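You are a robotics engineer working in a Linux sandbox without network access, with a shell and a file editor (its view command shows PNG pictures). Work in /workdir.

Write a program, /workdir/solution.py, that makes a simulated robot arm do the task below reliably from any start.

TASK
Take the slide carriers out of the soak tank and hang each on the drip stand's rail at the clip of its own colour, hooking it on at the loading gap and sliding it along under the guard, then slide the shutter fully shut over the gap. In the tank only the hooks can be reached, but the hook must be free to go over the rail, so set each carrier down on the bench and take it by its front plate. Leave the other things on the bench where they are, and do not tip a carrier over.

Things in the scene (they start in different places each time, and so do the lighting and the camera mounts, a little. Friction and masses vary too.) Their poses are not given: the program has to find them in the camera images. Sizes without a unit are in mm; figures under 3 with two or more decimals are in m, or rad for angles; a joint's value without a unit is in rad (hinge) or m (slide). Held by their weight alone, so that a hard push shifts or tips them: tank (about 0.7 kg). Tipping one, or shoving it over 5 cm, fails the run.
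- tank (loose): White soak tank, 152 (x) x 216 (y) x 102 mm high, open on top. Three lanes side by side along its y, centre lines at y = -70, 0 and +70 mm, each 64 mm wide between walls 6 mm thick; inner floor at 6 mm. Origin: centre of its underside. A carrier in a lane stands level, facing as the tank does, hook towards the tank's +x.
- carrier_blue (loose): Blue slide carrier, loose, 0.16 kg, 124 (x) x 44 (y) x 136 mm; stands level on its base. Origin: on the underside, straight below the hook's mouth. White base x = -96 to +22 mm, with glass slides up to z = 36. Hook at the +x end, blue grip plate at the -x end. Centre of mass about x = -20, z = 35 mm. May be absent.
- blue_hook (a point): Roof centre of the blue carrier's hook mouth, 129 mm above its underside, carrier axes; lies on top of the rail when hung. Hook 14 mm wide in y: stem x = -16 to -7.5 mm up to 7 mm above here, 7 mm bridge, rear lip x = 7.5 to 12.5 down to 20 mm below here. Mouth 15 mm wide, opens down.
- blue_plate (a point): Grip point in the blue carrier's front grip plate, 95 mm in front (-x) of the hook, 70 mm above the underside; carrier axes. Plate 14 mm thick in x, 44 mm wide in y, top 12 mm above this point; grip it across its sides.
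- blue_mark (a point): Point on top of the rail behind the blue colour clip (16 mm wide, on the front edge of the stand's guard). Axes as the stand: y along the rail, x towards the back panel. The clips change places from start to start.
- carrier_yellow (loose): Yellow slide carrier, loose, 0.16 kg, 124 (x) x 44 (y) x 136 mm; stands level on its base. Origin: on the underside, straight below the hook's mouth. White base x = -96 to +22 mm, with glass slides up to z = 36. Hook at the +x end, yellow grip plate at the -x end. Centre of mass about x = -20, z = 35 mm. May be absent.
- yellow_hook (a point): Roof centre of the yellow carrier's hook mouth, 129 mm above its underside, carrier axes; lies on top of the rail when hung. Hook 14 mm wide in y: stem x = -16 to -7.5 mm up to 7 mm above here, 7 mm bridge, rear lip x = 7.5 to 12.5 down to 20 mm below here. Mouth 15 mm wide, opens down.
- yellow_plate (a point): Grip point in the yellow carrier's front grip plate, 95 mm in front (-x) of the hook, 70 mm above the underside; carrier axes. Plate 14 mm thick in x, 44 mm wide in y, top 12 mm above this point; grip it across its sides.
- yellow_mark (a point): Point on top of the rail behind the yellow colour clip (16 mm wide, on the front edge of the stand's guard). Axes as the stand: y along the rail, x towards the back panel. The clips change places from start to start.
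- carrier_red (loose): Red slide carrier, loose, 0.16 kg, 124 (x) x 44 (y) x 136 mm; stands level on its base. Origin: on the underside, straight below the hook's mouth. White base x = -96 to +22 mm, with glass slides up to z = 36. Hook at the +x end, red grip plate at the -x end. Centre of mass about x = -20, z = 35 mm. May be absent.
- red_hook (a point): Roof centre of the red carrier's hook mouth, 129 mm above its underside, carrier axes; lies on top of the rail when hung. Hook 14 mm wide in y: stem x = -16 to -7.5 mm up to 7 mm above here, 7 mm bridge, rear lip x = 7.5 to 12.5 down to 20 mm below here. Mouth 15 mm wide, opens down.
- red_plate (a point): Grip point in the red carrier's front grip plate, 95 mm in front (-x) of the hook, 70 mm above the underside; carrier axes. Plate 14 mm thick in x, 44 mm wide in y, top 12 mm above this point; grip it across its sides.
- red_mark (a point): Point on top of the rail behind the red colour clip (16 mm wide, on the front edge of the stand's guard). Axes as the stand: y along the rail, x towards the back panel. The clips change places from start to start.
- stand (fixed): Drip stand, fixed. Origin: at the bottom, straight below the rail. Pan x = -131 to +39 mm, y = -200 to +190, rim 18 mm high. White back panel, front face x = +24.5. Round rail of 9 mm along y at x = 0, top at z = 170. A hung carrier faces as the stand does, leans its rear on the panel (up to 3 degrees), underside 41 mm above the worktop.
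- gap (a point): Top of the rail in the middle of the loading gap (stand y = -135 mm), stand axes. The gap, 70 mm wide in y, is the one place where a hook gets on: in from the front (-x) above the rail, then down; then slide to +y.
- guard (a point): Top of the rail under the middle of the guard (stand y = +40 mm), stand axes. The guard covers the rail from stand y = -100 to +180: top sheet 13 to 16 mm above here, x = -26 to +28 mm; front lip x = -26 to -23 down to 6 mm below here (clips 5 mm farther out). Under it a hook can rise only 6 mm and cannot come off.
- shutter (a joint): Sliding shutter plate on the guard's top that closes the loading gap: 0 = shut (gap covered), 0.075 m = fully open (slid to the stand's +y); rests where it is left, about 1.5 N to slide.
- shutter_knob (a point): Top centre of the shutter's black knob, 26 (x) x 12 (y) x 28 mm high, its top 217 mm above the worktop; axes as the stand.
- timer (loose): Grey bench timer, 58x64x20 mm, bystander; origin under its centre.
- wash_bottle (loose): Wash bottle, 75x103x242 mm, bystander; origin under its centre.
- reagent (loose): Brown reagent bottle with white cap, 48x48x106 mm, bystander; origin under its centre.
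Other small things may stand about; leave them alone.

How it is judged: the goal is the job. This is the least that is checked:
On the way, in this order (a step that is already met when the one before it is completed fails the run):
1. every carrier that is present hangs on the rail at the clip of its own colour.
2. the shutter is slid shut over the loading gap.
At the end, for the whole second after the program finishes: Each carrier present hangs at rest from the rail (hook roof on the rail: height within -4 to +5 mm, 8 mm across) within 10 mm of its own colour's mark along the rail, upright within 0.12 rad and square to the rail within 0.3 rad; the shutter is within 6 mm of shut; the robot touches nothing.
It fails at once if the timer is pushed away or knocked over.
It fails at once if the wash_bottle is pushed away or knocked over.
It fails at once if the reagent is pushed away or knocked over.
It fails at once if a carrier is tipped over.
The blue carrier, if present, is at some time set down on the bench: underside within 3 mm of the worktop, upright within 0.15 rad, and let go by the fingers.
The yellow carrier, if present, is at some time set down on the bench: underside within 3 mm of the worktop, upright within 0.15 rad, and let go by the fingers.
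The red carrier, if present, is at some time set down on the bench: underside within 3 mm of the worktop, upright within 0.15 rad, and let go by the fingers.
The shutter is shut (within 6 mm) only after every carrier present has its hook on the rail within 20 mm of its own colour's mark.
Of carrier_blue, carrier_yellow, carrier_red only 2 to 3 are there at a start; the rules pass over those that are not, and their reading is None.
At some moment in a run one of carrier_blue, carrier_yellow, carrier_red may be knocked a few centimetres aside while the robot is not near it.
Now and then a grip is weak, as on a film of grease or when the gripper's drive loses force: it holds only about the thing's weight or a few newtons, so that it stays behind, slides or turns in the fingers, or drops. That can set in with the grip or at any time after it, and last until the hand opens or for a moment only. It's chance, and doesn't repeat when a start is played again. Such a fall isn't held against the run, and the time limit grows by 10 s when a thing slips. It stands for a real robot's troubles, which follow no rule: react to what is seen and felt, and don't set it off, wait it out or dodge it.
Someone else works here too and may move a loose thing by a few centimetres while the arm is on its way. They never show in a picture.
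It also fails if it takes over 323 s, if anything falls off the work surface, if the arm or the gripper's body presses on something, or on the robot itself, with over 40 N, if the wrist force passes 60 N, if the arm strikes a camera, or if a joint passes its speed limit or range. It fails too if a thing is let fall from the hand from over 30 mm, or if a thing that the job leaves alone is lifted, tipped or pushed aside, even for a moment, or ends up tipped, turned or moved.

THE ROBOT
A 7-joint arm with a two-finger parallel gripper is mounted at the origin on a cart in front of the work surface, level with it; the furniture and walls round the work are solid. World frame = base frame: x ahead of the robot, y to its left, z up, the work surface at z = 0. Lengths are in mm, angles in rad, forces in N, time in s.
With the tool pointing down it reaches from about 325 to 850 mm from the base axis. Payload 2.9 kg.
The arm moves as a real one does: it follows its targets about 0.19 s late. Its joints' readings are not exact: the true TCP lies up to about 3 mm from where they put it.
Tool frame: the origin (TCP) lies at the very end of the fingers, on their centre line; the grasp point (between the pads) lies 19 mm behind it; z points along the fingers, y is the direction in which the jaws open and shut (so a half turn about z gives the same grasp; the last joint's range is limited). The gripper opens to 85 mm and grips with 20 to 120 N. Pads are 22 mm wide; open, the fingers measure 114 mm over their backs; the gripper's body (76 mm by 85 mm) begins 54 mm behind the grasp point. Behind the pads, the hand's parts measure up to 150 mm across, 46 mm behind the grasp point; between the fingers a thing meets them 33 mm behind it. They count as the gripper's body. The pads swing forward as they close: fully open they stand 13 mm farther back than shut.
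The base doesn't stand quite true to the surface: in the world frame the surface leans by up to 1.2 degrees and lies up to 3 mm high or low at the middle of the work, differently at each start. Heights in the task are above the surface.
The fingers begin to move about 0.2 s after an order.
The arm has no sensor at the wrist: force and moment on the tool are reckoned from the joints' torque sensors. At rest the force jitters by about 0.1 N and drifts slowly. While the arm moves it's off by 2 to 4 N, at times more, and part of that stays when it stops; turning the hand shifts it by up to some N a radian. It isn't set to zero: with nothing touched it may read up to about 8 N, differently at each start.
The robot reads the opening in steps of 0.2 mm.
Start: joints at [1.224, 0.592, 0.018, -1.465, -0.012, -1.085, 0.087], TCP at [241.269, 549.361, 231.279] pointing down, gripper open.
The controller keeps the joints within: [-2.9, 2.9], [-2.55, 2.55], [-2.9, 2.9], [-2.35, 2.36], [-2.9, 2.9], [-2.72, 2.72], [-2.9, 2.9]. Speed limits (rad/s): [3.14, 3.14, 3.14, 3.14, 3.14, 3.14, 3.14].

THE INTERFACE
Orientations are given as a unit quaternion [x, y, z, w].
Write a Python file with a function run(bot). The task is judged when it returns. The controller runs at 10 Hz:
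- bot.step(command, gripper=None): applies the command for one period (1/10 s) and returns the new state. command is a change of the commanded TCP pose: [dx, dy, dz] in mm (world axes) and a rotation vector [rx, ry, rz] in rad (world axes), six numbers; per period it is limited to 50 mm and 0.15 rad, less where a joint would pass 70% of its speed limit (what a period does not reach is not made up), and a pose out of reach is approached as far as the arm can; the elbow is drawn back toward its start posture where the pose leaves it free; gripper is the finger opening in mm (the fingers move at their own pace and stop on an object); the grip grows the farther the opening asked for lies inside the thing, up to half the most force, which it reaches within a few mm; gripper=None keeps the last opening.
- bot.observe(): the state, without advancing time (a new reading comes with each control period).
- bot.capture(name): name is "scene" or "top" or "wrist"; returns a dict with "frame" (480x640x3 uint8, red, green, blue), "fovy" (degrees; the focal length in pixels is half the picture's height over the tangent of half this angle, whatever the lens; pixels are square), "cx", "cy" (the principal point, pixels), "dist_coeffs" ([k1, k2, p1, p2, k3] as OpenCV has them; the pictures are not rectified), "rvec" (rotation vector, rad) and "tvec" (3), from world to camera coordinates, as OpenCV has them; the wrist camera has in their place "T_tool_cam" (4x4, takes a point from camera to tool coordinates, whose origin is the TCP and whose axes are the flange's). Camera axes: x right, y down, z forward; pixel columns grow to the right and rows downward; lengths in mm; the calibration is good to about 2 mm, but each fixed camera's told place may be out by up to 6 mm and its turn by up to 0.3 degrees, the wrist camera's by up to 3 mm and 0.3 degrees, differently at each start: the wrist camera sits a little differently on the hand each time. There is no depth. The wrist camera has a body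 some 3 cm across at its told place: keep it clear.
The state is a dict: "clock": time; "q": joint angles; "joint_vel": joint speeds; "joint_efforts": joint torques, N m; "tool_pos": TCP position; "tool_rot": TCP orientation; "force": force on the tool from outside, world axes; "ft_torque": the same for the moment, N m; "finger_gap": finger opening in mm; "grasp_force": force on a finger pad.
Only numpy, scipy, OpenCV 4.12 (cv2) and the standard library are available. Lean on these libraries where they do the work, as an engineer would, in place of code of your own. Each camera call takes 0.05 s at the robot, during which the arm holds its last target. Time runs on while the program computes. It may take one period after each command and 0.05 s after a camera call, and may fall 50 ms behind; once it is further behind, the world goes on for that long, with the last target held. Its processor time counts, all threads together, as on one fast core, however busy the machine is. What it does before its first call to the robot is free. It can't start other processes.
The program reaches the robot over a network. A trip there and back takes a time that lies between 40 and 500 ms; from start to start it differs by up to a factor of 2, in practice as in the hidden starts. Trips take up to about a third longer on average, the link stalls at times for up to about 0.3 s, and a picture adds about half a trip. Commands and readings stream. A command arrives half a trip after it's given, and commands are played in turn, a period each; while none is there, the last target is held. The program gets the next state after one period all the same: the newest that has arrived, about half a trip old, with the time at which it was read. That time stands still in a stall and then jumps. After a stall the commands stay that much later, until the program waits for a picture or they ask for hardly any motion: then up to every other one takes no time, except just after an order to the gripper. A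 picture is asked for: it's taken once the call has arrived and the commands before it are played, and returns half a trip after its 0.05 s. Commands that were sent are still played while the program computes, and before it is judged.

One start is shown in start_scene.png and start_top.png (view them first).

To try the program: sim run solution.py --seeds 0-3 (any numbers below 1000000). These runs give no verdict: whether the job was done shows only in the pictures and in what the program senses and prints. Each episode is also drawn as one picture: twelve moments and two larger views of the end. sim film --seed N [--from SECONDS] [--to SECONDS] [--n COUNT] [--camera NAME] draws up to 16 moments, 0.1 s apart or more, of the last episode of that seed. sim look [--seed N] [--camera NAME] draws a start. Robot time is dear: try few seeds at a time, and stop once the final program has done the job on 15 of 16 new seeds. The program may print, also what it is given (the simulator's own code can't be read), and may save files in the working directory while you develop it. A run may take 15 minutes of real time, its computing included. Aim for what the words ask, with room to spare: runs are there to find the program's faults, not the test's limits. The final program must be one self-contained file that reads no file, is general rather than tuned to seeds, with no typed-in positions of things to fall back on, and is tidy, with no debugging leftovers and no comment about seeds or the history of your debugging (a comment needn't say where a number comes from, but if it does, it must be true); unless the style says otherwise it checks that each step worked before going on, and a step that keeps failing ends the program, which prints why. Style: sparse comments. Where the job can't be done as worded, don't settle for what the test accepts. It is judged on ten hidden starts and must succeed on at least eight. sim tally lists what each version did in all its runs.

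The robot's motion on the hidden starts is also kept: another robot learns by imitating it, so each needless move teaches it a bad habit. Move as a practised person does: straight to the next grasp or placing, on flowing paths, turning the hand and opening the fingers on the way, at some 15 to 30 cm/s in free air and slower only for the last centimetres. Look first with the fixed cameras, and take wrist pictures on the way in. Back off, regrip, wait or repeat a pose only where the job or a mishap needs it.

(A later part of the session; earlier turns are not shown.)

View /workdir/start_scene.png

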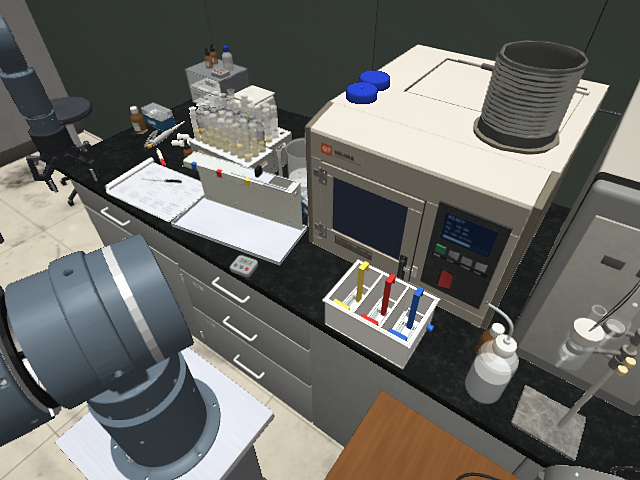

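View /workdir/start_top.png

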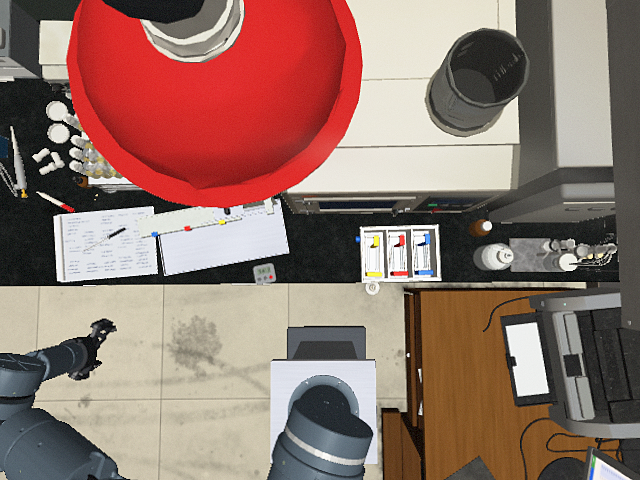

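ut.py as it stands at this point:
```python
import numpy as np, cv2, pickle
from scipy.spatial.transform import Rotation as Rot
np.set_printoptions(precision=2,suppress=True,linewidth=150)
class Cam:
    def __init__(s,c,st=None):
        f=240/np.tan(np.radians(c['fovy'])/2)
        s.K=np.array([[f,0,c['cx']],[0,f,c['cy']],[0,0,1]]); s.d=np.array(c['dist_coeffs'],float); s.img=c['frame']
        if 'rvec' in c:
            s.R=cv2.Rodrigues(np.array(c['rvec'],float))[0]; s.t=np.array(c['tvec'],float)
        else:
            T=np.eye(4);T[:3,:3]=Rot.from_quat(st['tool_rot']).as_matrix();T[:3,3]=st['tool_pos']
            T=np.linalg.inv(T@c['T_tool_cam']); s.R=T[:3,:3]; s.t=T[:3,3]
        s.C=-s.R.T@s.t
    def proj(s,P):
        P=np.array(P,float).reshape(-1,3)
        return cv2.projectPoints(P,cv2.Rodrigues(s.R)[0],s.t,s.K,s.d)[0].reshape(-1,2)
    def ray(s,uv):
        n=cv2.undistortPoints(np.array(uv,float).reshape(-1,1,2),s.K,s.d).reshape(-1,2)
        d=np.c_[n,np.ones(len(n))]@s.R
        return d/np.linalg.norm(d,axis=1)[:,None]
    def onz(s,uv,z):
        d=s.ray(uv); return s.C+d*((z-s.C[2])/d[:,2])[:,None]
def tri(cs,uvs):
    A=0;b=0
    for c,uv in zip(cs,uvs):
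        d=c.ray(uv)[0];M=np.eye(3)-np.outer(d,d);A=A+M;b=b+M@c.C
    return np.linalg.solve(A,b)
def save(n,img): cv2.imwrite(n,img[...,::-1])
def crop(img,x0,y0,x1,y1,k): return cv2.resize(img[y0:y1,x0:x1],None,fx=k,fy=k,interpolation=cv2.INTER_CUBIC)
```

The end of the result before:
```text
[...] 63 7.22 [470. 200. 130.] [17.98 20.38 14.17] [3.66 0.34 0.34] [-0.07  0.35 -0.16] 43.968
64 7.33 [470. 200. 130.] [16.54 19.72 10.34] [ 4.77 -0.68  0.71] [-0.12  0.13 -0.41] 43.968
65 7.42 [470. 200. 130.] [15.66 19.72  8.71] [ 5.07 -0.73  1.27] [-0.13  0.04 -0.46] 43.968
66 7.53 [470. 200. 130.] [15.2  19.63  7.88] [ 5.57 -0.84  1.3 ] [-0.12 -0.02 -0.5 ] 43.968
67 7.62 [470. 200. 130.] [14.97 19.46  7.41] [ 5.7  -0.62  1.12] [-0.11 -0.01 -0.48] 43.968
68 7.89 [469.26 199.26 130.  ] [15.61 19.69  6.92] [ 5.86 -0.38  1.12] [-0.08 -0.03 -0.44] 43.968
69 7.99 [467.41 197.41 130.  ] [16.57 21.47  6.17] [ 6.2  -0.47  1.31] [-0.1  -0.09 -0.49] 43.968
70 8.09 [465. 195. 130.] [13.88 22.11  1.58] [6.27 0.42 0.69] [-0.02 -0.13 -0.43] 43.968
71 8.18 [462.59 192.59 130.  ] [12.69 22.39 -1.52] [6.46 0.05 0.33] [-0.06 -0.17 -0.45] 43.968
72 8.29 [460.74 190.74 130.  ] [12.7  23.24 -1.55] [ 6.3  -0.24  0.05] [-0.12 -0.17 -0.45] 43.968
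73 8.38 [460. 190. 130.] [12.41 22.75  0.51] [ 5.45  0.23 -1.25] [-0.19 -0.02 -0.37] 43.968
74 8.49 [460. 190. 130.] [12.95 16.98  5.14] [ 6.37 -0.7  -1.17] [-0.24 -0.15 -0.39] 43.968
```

```bash
cd /workdir; python3 -c "
from ut import *
o=pickle.load(open('d/p1.pkl','rb'))
im=[c['frame'] for c,s in o['pics']]
save('a.png',np.vstack([crop(im[0],180,30,640,310,3),crop(im[5],0,130,460,380,3)]));save('b.png',np.vstack([crop(im[3],0,0,560,240,3),crop(im[2],80,0,640,280,3)]))"
```

View /workdir/a.png

View /workdir/b.png

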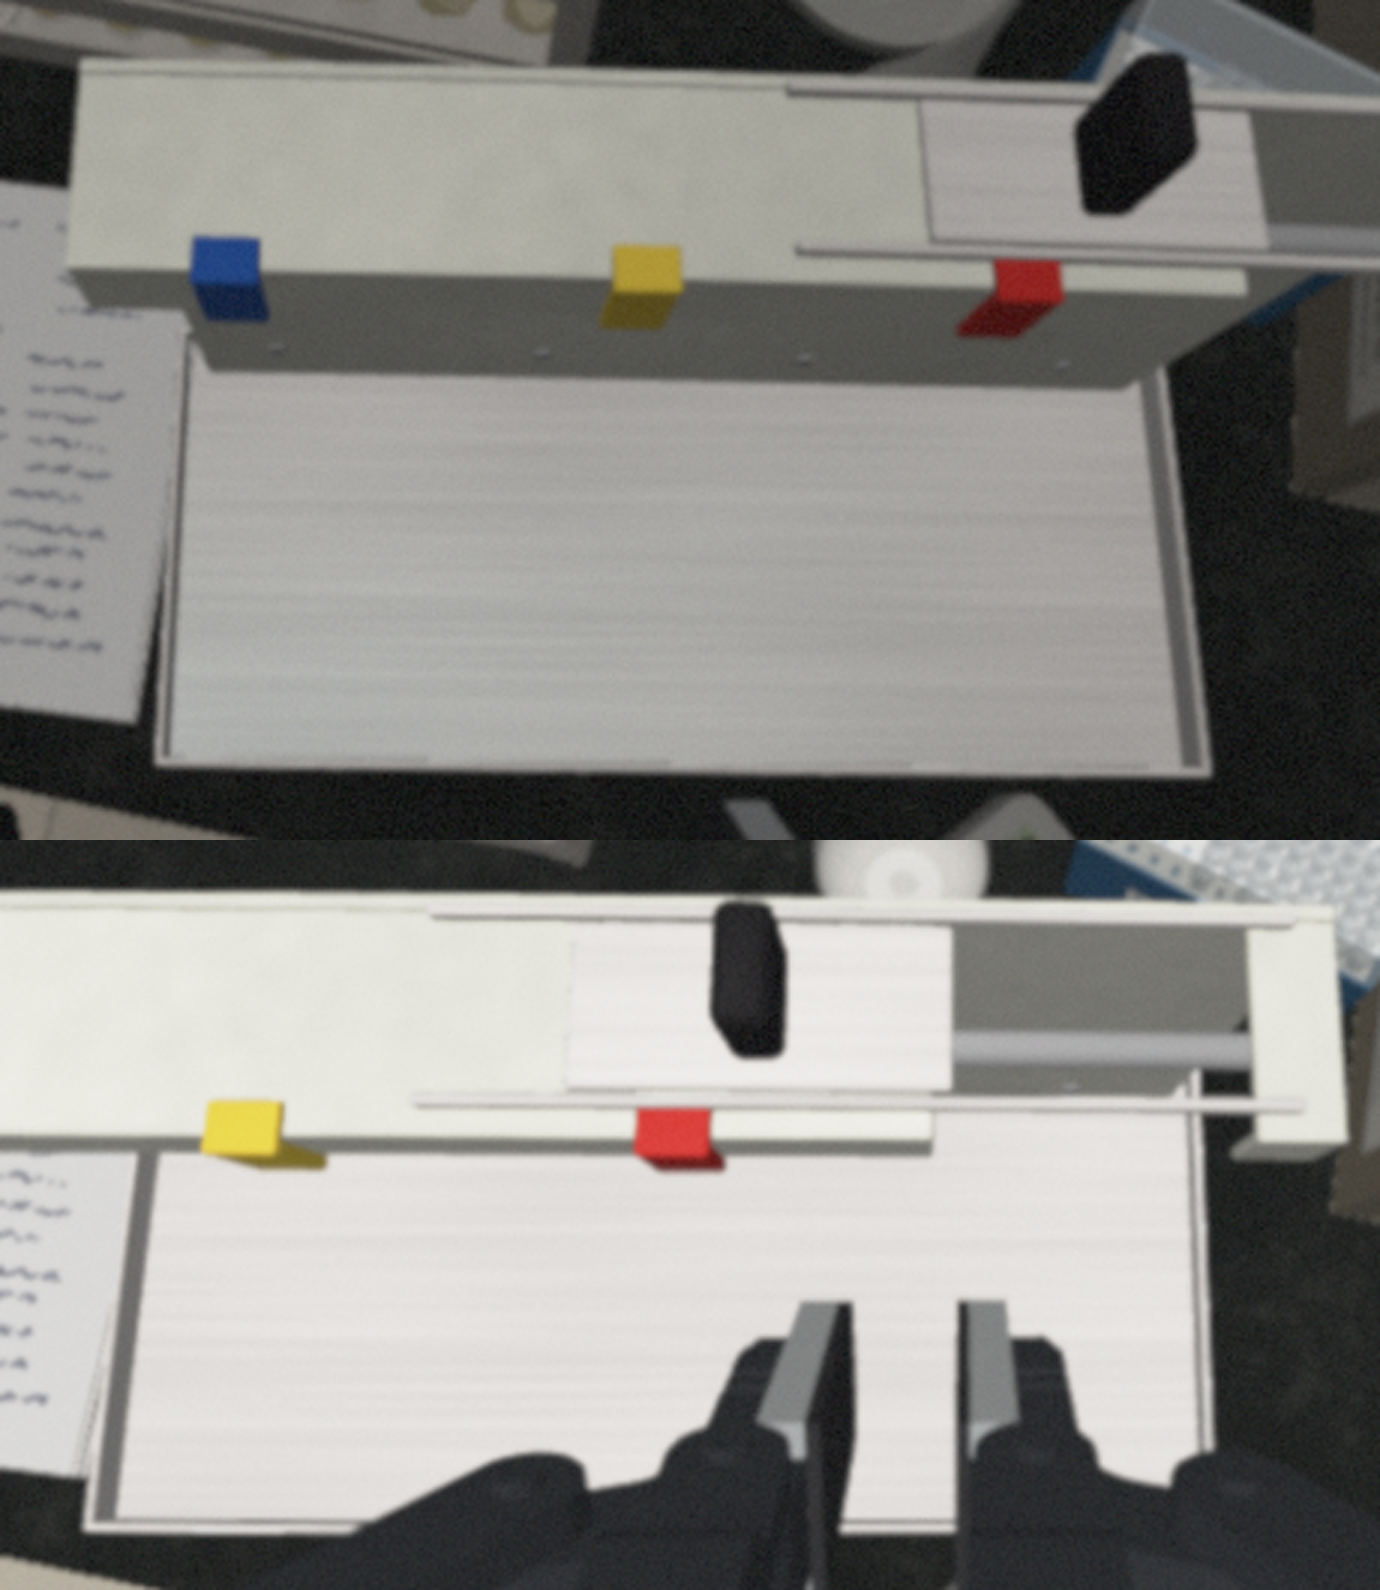

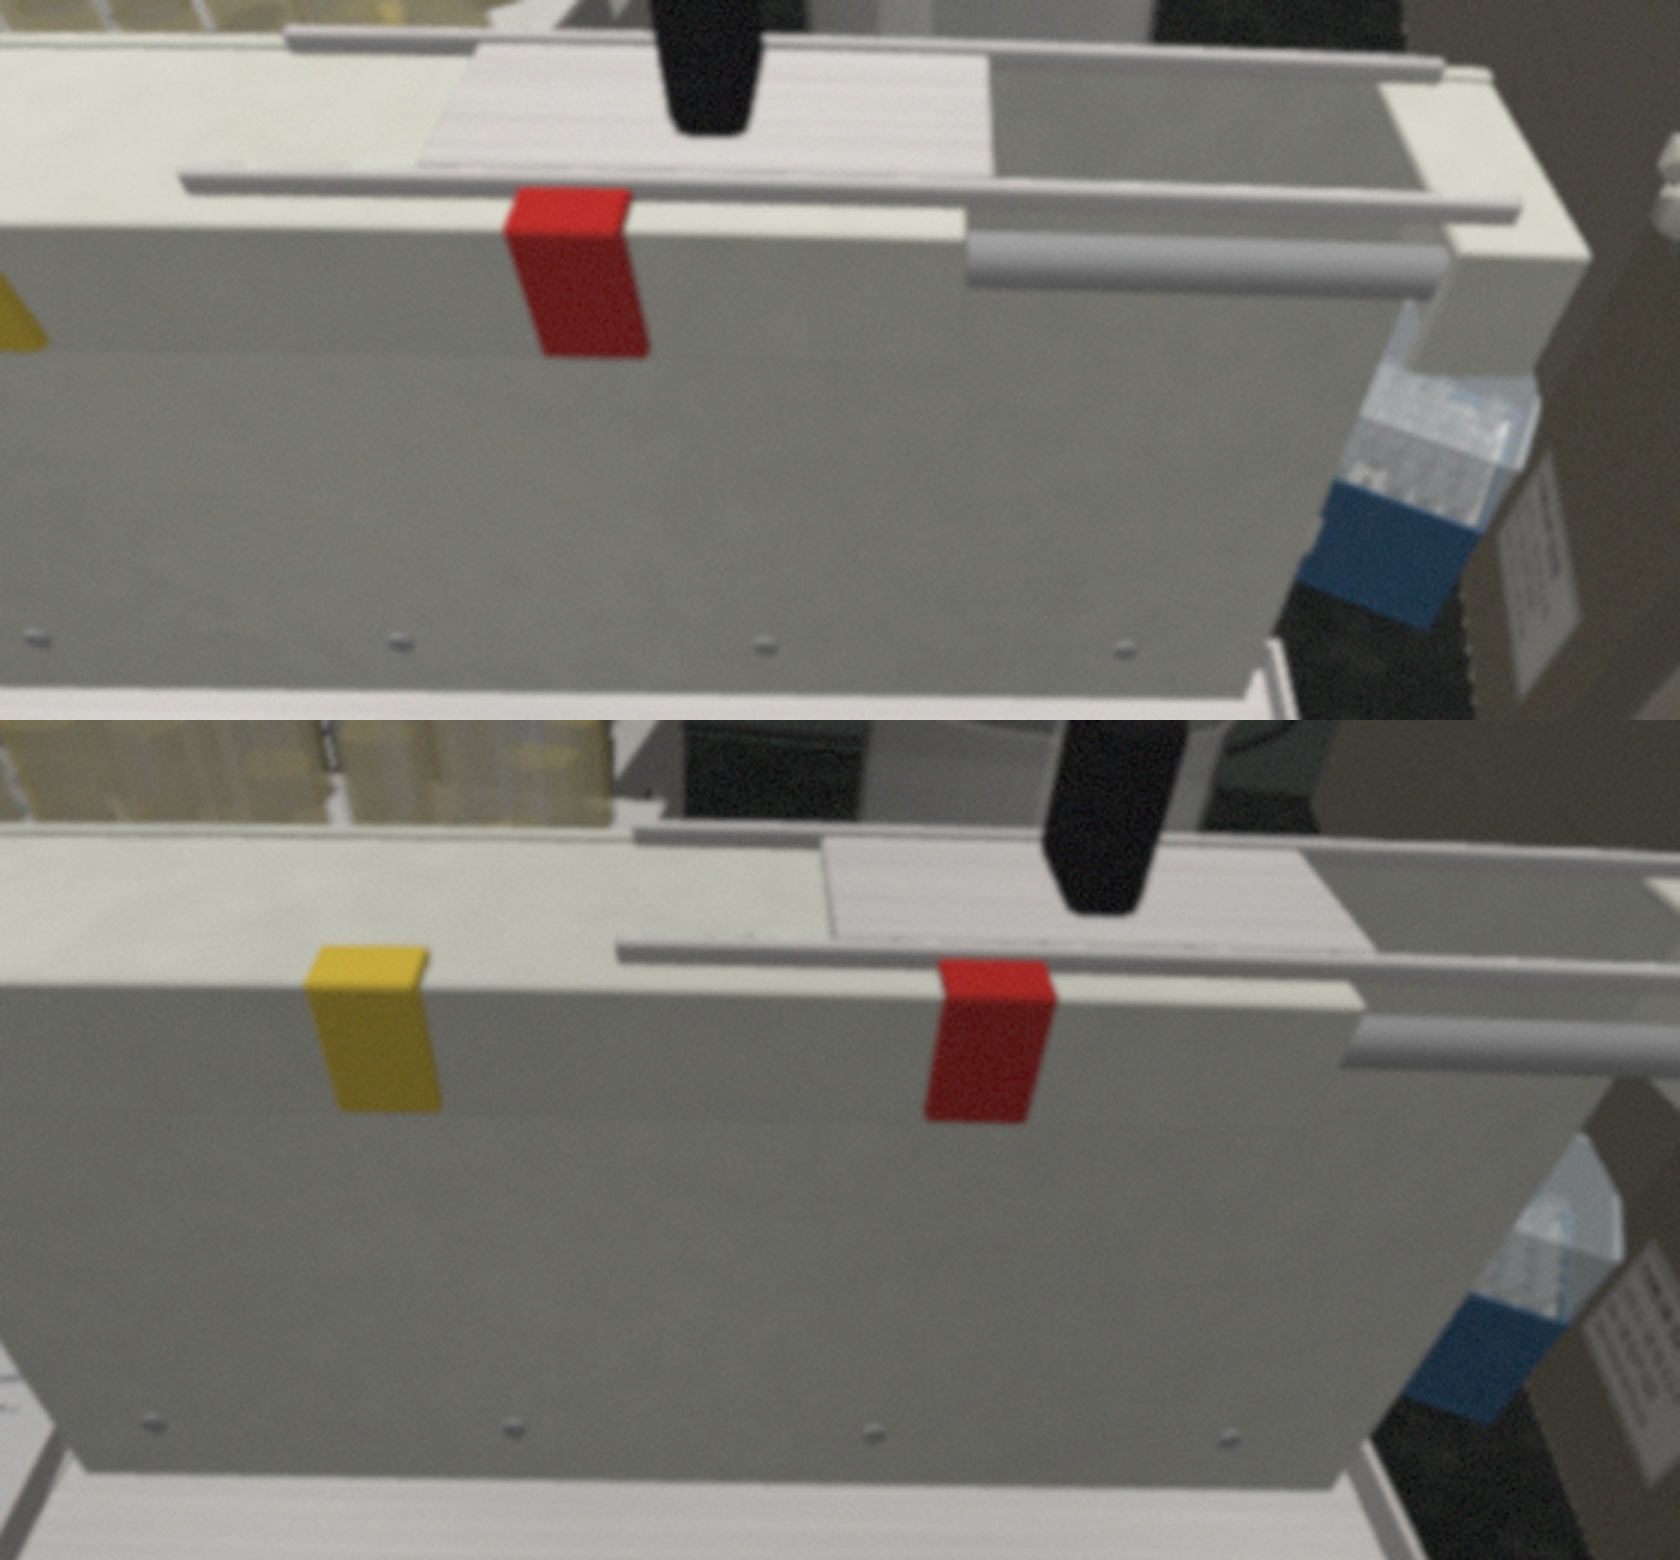

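```bash
cd /workdir; cat > ba.py <<'E'
from ut import *
from scipy.optimize import least_squares
o=pickle.load(open('d/p1.pkl','rb'))
C=[Cam(c,s) for c,s in o['pics']]
f=lambda x0,y0,oy:(lambda x,y:(x0+(x+.5)/3-.5,y0+(y-oy+.5)/3-.5))
m={0:f(180,30,0),5:f(0,130,840),3:f(0,0,0),2:f(80,0,720)}
obs={
'pan fl':{0:(156,768),5:(83,1532)},'pan fr':{0:(1212,777)},
'guard fl':{0:(68,267)},'guard fr':{0:(1247,294),5:(934,1139),3:(966,239),2:(1366,1008)},
'end fl':{5:(1256,1142),3:(1460,253)},'end fr':{5:(1348,1142),3:(1591,257)},
'red tfl':{0:(1001,303),5:(636,1155),3:(505,233),2:(946,997)},'red tfr':{0:(1063,304),5:(711,1156),3:(623,235),2:(1057,998)},
'red bl':{0:(957,335),3:(544,355),2:(924,1119)},'red br':{0:(1019,337),3:(651,357),2:(1027,1122),5:(725,1169)},
'yel tbl':{0:(614,246),5:(209,1101),2:(322,946)},'yel tbr':{0:(680,247),5:(283,1102),2:(429,948)},
'yel tfl':{0:(615,291),5:(201,1153),2:(305,988)},'yel br':{0:(664,328),5:(326,1168),2:(442,1112)},
'panel r':{0:(1123,389),3:(1245,699),2:(1332,1490)},'panel l':{0:(210,370),2:(86,1471)},
'shut br':{0:(1250,112),5:(952,928),3:(988,57),2:(1300,852)},'shut bl':{0:(921,100),5:(571,925),3:(478,45),2:(822,838)},
'knob base':{0:(1104,214),5:(762,1058),3:(708,137),2:(1102,915)},
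'guide l':{0:(797,244),5:(413,1094),3:(180,172),2:(615,941)},
'back l':{0:(81,60)},'end br':{5:(1334,906),3:(1490,68)}}
known={'pan fl':(-131,190,18),'pan fr':(-131,-200,18),'guard fl':(-26,180,186),'guard fr':(-26,-100,186),'end fl':(-26,-170,186)}
free=[k for k in obs if k not in known and len(obs[k])>1]
def res(x):
    R=Rot.from_rotvec(x[3:6]);r=[]
    for k in obs:
        if k in known:p=known[k]
        elif k in free: p=x[6+3*free.index(k):][:3]
        else: continue
        for v,uv in obs[k].items(): r+=list(C[v].proj(R.apply(p)+x[:3])[0]-m[v](*uv))
    return r
s=least_squares(res,np.r_[570,325,0,0,0,.2,np.tile([0,0,180],len(free))])
print(s.x[:3],np.degrees(s.x[3:6]),np.std(s.fun),np.abs(s.fun).max())
for i,k in enumerate(free): print(k,s.x[6+3*i:][:3])
E
python3 ba.py
```

```text
[565.16 328.9    4.68] [ 0.74  0.67 10.5 ] 1.136793332601994 3.218821391136956
end fr [ -25.47 -189.66  185.82]
red tfl [-30.97 -37.58 188.77]
red tfr [-30.74 -53.18 188.61]
red bl [-30.89 -37.46 168.97]
red br [-30.19 -53.06 168.53]
yel tbl [-19.81  52.63 189.49]
yel tbr [-19.78  37.06 189.31]
yel tfl [-30.9   52.63 188.86]
yel br [-30.45  36.94 168.92]
panel r [  24.48 -187.41   10.1 ]
panel l [ 23.57 178.14  11.91]
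shut br [  19.77 -103.84  190.41]
shut bl [ 19.51 -21.96 190.86]
knob base [-10.18 -63.02 191.72]
guide l [-18.64   9.93 190.27]
end br [  28.67 -189.85  187.5 ]
```

```bash
cd /workdir; cat > vis.py <<'E'
import itertools

import cv2
import numpy as np
from scipy.optimize import least_squares
from scipy.spatial.transform import Rotation as Rot

COLOURS = ("blue", "yellow", "red")
HUES = {"blue": 110, "yellow": 25, "red": 0}
CHANNELS = {"blue": (-1, 0, 1), "yellow": (0, 1, -1), "red": (1, -1, 0), "grey": (.33, .34, .33)}

# Boxes are (low corner, high corner) in the thing's own frame, mm.
PLATE = ((-102, -22, 40), (-88, 22, 82))
HOOK = [((-16, -7, 40), (-7.5, 7, 136)), ((-16, -7, 129), (12.5, 7, 136)), ((7.5, -7, 109), (12.5, 7, 136))]
BASE = ((-96, -22, 0), (22, 22, 41))
GUARD = ((-26, -100, 164), (28, 180, 186))
PANEL = ((24.5, -190, 10), (28, 180, 186))
END_BLOCK = ((-26, -190, 164), (28, -170, 186))
# Lines are (end, end, direction in which the picture gets darker).
STAND_LINES = [((-131, -195, 18), (-131, 185, 18), (-1, 0, -1)),
               ((-126, -200, 18), (30, -200, 18), (0, -1, -1)),
               ((-126, 190, 18), (30, 190, 18), (0, 1, -1)),
               ((24.5, -180, 10), (24.5, 170, 10), (1, 0, 1)),
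               ((-26, -97, 186), (-26, 177, 186), (-1, 0, -1)),
               ((-26, -188, 186), (-26, -172, 186), (-1, 0, -1)),
               ((-22, 180, 186), (22, 180, 186), (0, 1, -1)),
               ((-22, -190, 186), (22, -190, 186), (0, -1, -1))]
RAIL_Z, ROOF_Z, GAP_Y = 170, 129, -135


def pose(p=(0, 0, 0), turn=(0, 0, 0)):
    T = np.eye(4)
    T[:3, :3], T[:3, 3] = Rot.from_rotvec(turn).as_matrix(), p
    return T


def apply(T, points):
    return np.asarray(points, float) @ T[:3, :3].T + T[:3, 3]


def inv(T):
    return np.linalg.inv(T)


def turn_of(T):
    return Rot.from_matrix(T[:3, :3]).as_rotvec()


def yaw_of(T):
    return np.arctan2(-T[0, 1], T[1, 1])


def unit(v):
    return v / np.maximum(np.linalg.norm(v, axis=-1, keepdims=True), 1e-9)


class View:
    def __init__(self, shot, tool=None):
        self.rgb, self.tool = shot["frame"], tool
        self.f = self.rgb.shape[0] / 2 / np.tan(np.radians(shot["fovy"]) / 2)
        self.K = np.array([[self.f, 0, shot["cx"]], [0, self.f, shot["cy"]], [0, 0, 1]])
        self.dist = np.asarray(shot["dist_coeffs"], float)
        if tool is None:
            self.to_cam = pose(np.ravel(shot["tvec"]), np.ravel(shot["rvec"]))
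        else:
            self.to_cam = inv(tool @ np.asarray(shot["T_tool_cam"]))
        self.eye = inv(self.to_cam)[:3, 3]
        self.hsv = cv2.cvtColor(self.rgb, cv2.COLOR_RGB2HSV)
        self.channels = {}

    def pixels(self, points):
        p = apply(self.to_cam, points).reshape(-1, 3)
        p[:, 2] = np.maximum(p[:, 2], 0.6 * np.hypot(p[:, 0], p[:, 1]))
        return cv2.projectPoints(p, np.zeros(3), np.zeros(3), self.K, self.dist)[0].reshape(-1, 2)

    def normalised(self, uv):
        return cv2.undistortPoints(np.asarray(uv, float).reshape(-1, 1, 2), self.K, self.dist).reshape(-1, 2)

    def at_height(self, uv, z):
        n = self.normalised(uv)
        rays = np.c_[n, np.ones(len(n))] @ self.to_cam[:3, :3]
        return self.eye + rays * ((z - self.eye[2]) / rays[:, 2:])

    def channel(self, name):
        if name not in self.channels:
            self.channels[name] = np.maximum(self.rgb @ np.float32(CHANNELS[name]), 0)
        return self.channels[name]

    def mask(self, colour):
        hue = np.abs((self.hsv[..., 0].astype(np.int16) - HUES[colour] + 90) % 180 - 90)
        return ((hue <= 9) & (self.hsv[..., 1] > 115) & (self.hsv[..., 2] > 50)).astype(np.uint8)

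    def blobs(self, colour, least, most):
        _, _, stats, centres = cv2.connectedComponentsWithStats(self.mask(colour))
        area = stats[1:, cv2.CC_STAT_AREA]
        return centres[1:][(area >= least) & (area <= most)]


def sample(image, uv):
    uv = np.float32(uv)
    return cv2.remap(image, uv[..., 0], uv[..., 1], cv2.INTER_LINEAR)


def along(a, b, step):
    n = max(2, int(np.linalg.norm(np.subtract(b, a)) / step))
    return np.asarray(a, float) + np.outer((np.arange(n) + 0.5) / n, np.subtract(b, a))


def blocked(eye, points, boxes, margin=0.3):
    """Which points have a box between them and the eye."""
    lo, hi = np.array(boxes, float).transpose(1, 0, 2)[:, :, None]
    ray = points - eye + 1e-9
    a, b = (lo + margin - eye) / ray, (hi - margin - eye) / ray
    enter, leave = np.minimum(a, b).max(2), np.maximum(a, b).min(2)
    return ((enter < leave) & (enter < 1) & (leave > 0)).any(0)


def line_marks(lines, step):
    """Rows of (point, tangent, outward direction) along the lines."""
    rows = []
    for a, b, out in lines:
        p = along(a, b, step)
        rows.append(np.c_[p, np.tile(np.r_[unit(np.subtract(b, a)), out], (len(p), 1))])
    return np.vstack(rows)


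def outline(eye, boxes, step, others=()):
    """Marks on the visible silhouette of a group of boxes."""
    lines = []
    for box, (i, j), si, sj in itertools.product(np.array(boxes, float), ((0, 1), (0, 2), (1, 2)), (0, 1), (0, 1)):
        if ((eye[i] > box[si, i]) == si) != ((eye[j] > box[sj, j]) == sj):
            ends, out = box.copy(), np.zeros(3)
            ends[:, i], ends[:, j] = box[si, i], box[sj, j]
            out[i], out[j] = 2 * si - 1, 2 * sj - 1
            lines.append((*ends, out))
    marks = line_marks(lines, step)
    p, side = marks[:, :3], unit(np.cross(marks[:, 3:6], marks[:, :3] - eye))
    beside = p + side * np.sign((side * marks[:, 6:]).sum(1))[:, None]
    inner = blocked(eye, eye + 3 * (beside - eye), boxes, 0)
    return marks[~inner & ~blocked(eye, p, [*boxes, *others])]


def find_edges(view, T, marks, channel, reach):
    """Model points, the edge points found for them, and the edges' normals."""
    p = marks[:, :3]
    uv, ahead, outside = (view.pixels(apply(T, q)) for q in (p, p + marks[:, 3:6], p + marks[:, 6:]))
    normal = unit((ahead - uv)[:, ::-1] * (1, -1))
    normal *= np.sign((normal * (outside - uv)).sum(1))[:, None]
    offsets = np.arange(-reach - 2, reach + 2.1, 0.5)
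    profile = sample(view.channel(channel), uv[:, None] + offsets[:, None] * normal[:, None])
    fall = profile[:, :-4] - profile[:, 4:]
    k = np.argmax(fall[:, 2:-2] * (1 - 0.3 * np.abs(offsets[4:-4]) / reach), 1) + 2
    rows, window = np.arange(len(p))[:, None], k[:, None] + np.arange(-2, 3)
    peak = fall[rows, window]
    weight = np.maximum(peak - 0.4 * peak.max(1, keepdims=True), 1e-6)
    found = uv + normal * ((weight * offsets[2:-2][window]).sum(1) / weight.sum(1))[:, None]
    h, w = view.rgb.shape[:2]
    good = (peak.max(1) > 12) & ((found > 4) & (found < (w - 5, h - 5))).all(1)
    if channel == "grey":
        good &= (found[:, 1] < 278) | (view.tool is None)  # the fingers fill the foot of a wrist picture
    else:
        good &= profile[rows[:, 0], k + 6] < 0.6 * profile[rows[:, 0], k - 2]
        good &= sample(view.mask(channel) * 255, (found - 1.5 * normal)[None])[0] > 0
    return p[good], found[good], normal[good]


def fit(views, model, T, spread, reaches, pivot=(0, 0, 0)):
    """Refine pose T on the edges of model(eye); spread is how far each of its six freedoms is expected to be out.

    Returns the pose and the number of marks that lie on an edge.
    """
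    start, x, agree = T @ pose(pivot), np.zeros(6), 0
    back = pose(-np.asarray(pivot, float))
    for reach in reaches:
        found = []
        for view in views:
            parts = [find_edges(view, T, marks, channel, reach)
                     for channel, marks in model(apply(inv(T), view.eye)) if len(marks)]
            p, uv, normal = (np.vstack(a) for a in zip(*parts))
            if len(p):
                found.append((view, p, view.normalised(uv), normal))
        if not found:
            return T, 0

        def misses(x):
            Tx, out = start @ pose(x[:3], x[3:]) @ back, []
            for view, p, target, normal in found:
                q = apply(view.to_cam @ Tx, p)
                out.append(view.f * ((q[:, :2] / q[:, 2:] - target) * normal).sum(1))
            return np.concatenate(out)

        def cost(x, scale=max(0.6, reach / 4)):
            r = misses(x)
            return np.r_[np.sign(r) * scale * np.sqrt(np.log1p((r / scale) ** 2)), x / spread]

        x = least_squares(cost, x, x_scale=[1, 1, 1, .01, .01, .01], method="lm", ftol=1e-3, max_nfev=60).x
        T, agree = start @ pose(x[:3], x[3:]) @ back, int((np.abs(misses(x)) < 1.2).sum())
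    return T, agree


def clip_boxes(y):
    return [((-31, y - 8, 169), (-29, y + 8, 189)), ((-31, y - 8, 187), (-20, y + 8, 189))]


def stand_model(clips, lines=STAND_LINES):
    def model(eye):
        parts = [(c, outline(eye, clip_boxes(y), 3)) for c, y in clips.items()]
        marks = line_marks(lines, 6)
        solids = [GUARD, PANEL, END_BLOCK] + [((-32, y - 10, 166), (-19, y + 10, 190)) for y in clips.values()]
        return parts + [("grey", marks[~blocked(eye, marks[:, :3], solids)])]
    return model


def carrier_model(colour):
    return lambda eye: [(colour, outline(eye, [PLATE, *HOOK], 3, [BASE]))]
E
cat > t1.py <<'E'
from vis import *
import pickle,time,ut
o=pickle.load(open('d/p1.pkl','rb'))
def tool(s): T=np.eye(4);T[:3,:3]=Rot.from_quat(s['tool_rot']).as_matrix();T[:3,3]=s['tool_pos'];return T
W=[View(c,tool(s)) for c,s in o['pics']]; F=[View(o['fx'][0][n]) for n in('scene','top')]
def draw(v,model,T,k=2):
    im=cv2.resize(v.rgb,None,fx=k,fy=k,interpolation=cv2.INTER_CUBIC)
    for ch,m in model(apply(inv(T),v.eye)):
        for u in v.pixels(apply(T,m[:,:3])): cv2.circle(im,tuple(((u+.5)*k-.5).round().astype(int)),1,(255,0,255),-1)
        for u in find_edges(v,T,m,ch,3)[1]: cv2.circle(im,tuple(((u+.5)*k-.5).round().astype(int)),1,(0,255,0),-1)
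    return im
if __name__=='__main__':
  T0=pose((565,329,2),(0,0,.183)); M=stand_model(dict(red=-45.3,yellow=44.8,blue=140)); ims=[]
  for vs in [F,F[:1],F[1:]]+[[w] for w in W[:7]]:
    t=time.process_time();T,n=fit(vs,M,T0,[5,5,5,.02,.02,.02],(10,5,3),(0,0,170))
    print(n,apply(T,(0,-135,170)),apply(T,(0,140,170)),np.degrees(turn_of(T)),round(time.process_time()-t,3)); ims.append(draw(vs[0],M,T))
  ut.save('a.png',np.vstack([ims[3][:700],ims[8][:700]]))
  for c,y in (('blue',-197),('red',-268),('yellow',-338)):
   for vs in [F]+[[w] for w in W[7:]]:
    t=time.process_time();T,n=fit(vs,carrier_model(c),pose((502,y,0)),[8,8,5,.02,.02,.1],(16,8,4,3) if len(vs)==1 else (4,3,2),(0,0,130))
    print(c,n,apply(T,(0,0,129)),np.degrees(turn_of(T)),round(time.process_time()-t,3))
    if c=='red': ims.append(draw(vs[0],carrier_model(c),T))
  ut.save('b.png',np.hstack([ims[-1][300:,400:900],ims[-2][300:,600:1100],ims[-5][300:,500:1000]]))
E
python3 t1.py
```

View /workdir/a.png

View /workdir/b.png

```text
541 [599.17 200.98 171.67] [547.81 471.12 175.01] [ 0.61  0.94 10.77] 0.059
313 [593.76 197.12 177.34] [542.46 467.27 180.61] [ 0.61  0.8  10.76] 0.026
259 [600.2  200.8  170.67] [548.98 470.99 169.06] [-0.42  0.94 10.73] 0.032
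215 [590.31 194.09 173.65] [541.33 464.68 176.34] [ 0.52  0.43 10.26] 0.033
158 [586.7  193.54 181.15] [541.21 464.7  175.86] [-1.12  0.2   9.52] 0.035
162 [592.59 194.25 171.97] [542.34 464.58 176.37] [ 0.84  0.91 10.54] 0.034
125 [592.74 194.71 172.26] [542.29 465.   176.82] [ 0.87  0.9  10.58] 0.038
113 [593.14 194.36 172.62] [544.16 464.94 175.83] [ 0.6   0.79 10.26] 0.04
105 [593.21 196.58 169.05] [544.38 467.21 168.25] [-0.13 -0.48 10.23] 0.036
55 [590.84 195.29 175.76] [542.74 466.04 178.87] [ 0.67 -0.25 10.07] 0.037
blue 262 [ 503.37 -198.05  128.58] [ 1.12 -0.89 -1.18] 0.026
blue 92 [ 497.45 -205.29  128.41] [ 1.95 -0.19 -1.26] 0.025
blue 135 [ 497.37 -200.5   114.89] [-1.56  0.38 -2.71] 0.025
blue 83 [ 496.17 -201.56  120.46] [-0.04  0.84 -1.37] 0.022
blue 77 [ 496.97 -196.63  121.19] [ 1.32 -0.08 -1.76] 0.024
red 272 [ 499.27 -269.61  128.19] [ 1.14 -0.81 -1.4 ] 0.026
red 10 [ 493.39 -277.63  129.2 ] [-0.18  0.39 -1.31] 0.024
red 91 [ 491.86 -272.93  125.1 ] [-1.67  1.12 -2.08] 0.026
red 104 [ 491.3  -273.99  126.23] [-4.17  1.19 -1.54] 0.023
red 89 [ 491.54 -272.88  116.77] [-2.79 -2.62 -4.01] 0.024
yellow 276 [ 502.59 -339.07  127.57] [ 1.13 -0.6  -1.09] 0.021
yellow 0 [ 502. -338.  129.] [0. 0. 0.] 0.007
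yellow 109 [ 495.07 -343.63  123.25] [-1.3   0.41 -0.18] 0.021
yellow 105 [ 494.21 -345.6   124.05] [-1.04  0.6  -2.08] 0.022
yellow 43 [ 495.32 -344.53  121.82] [-0.49  1.56 -4.36] 0.025
```

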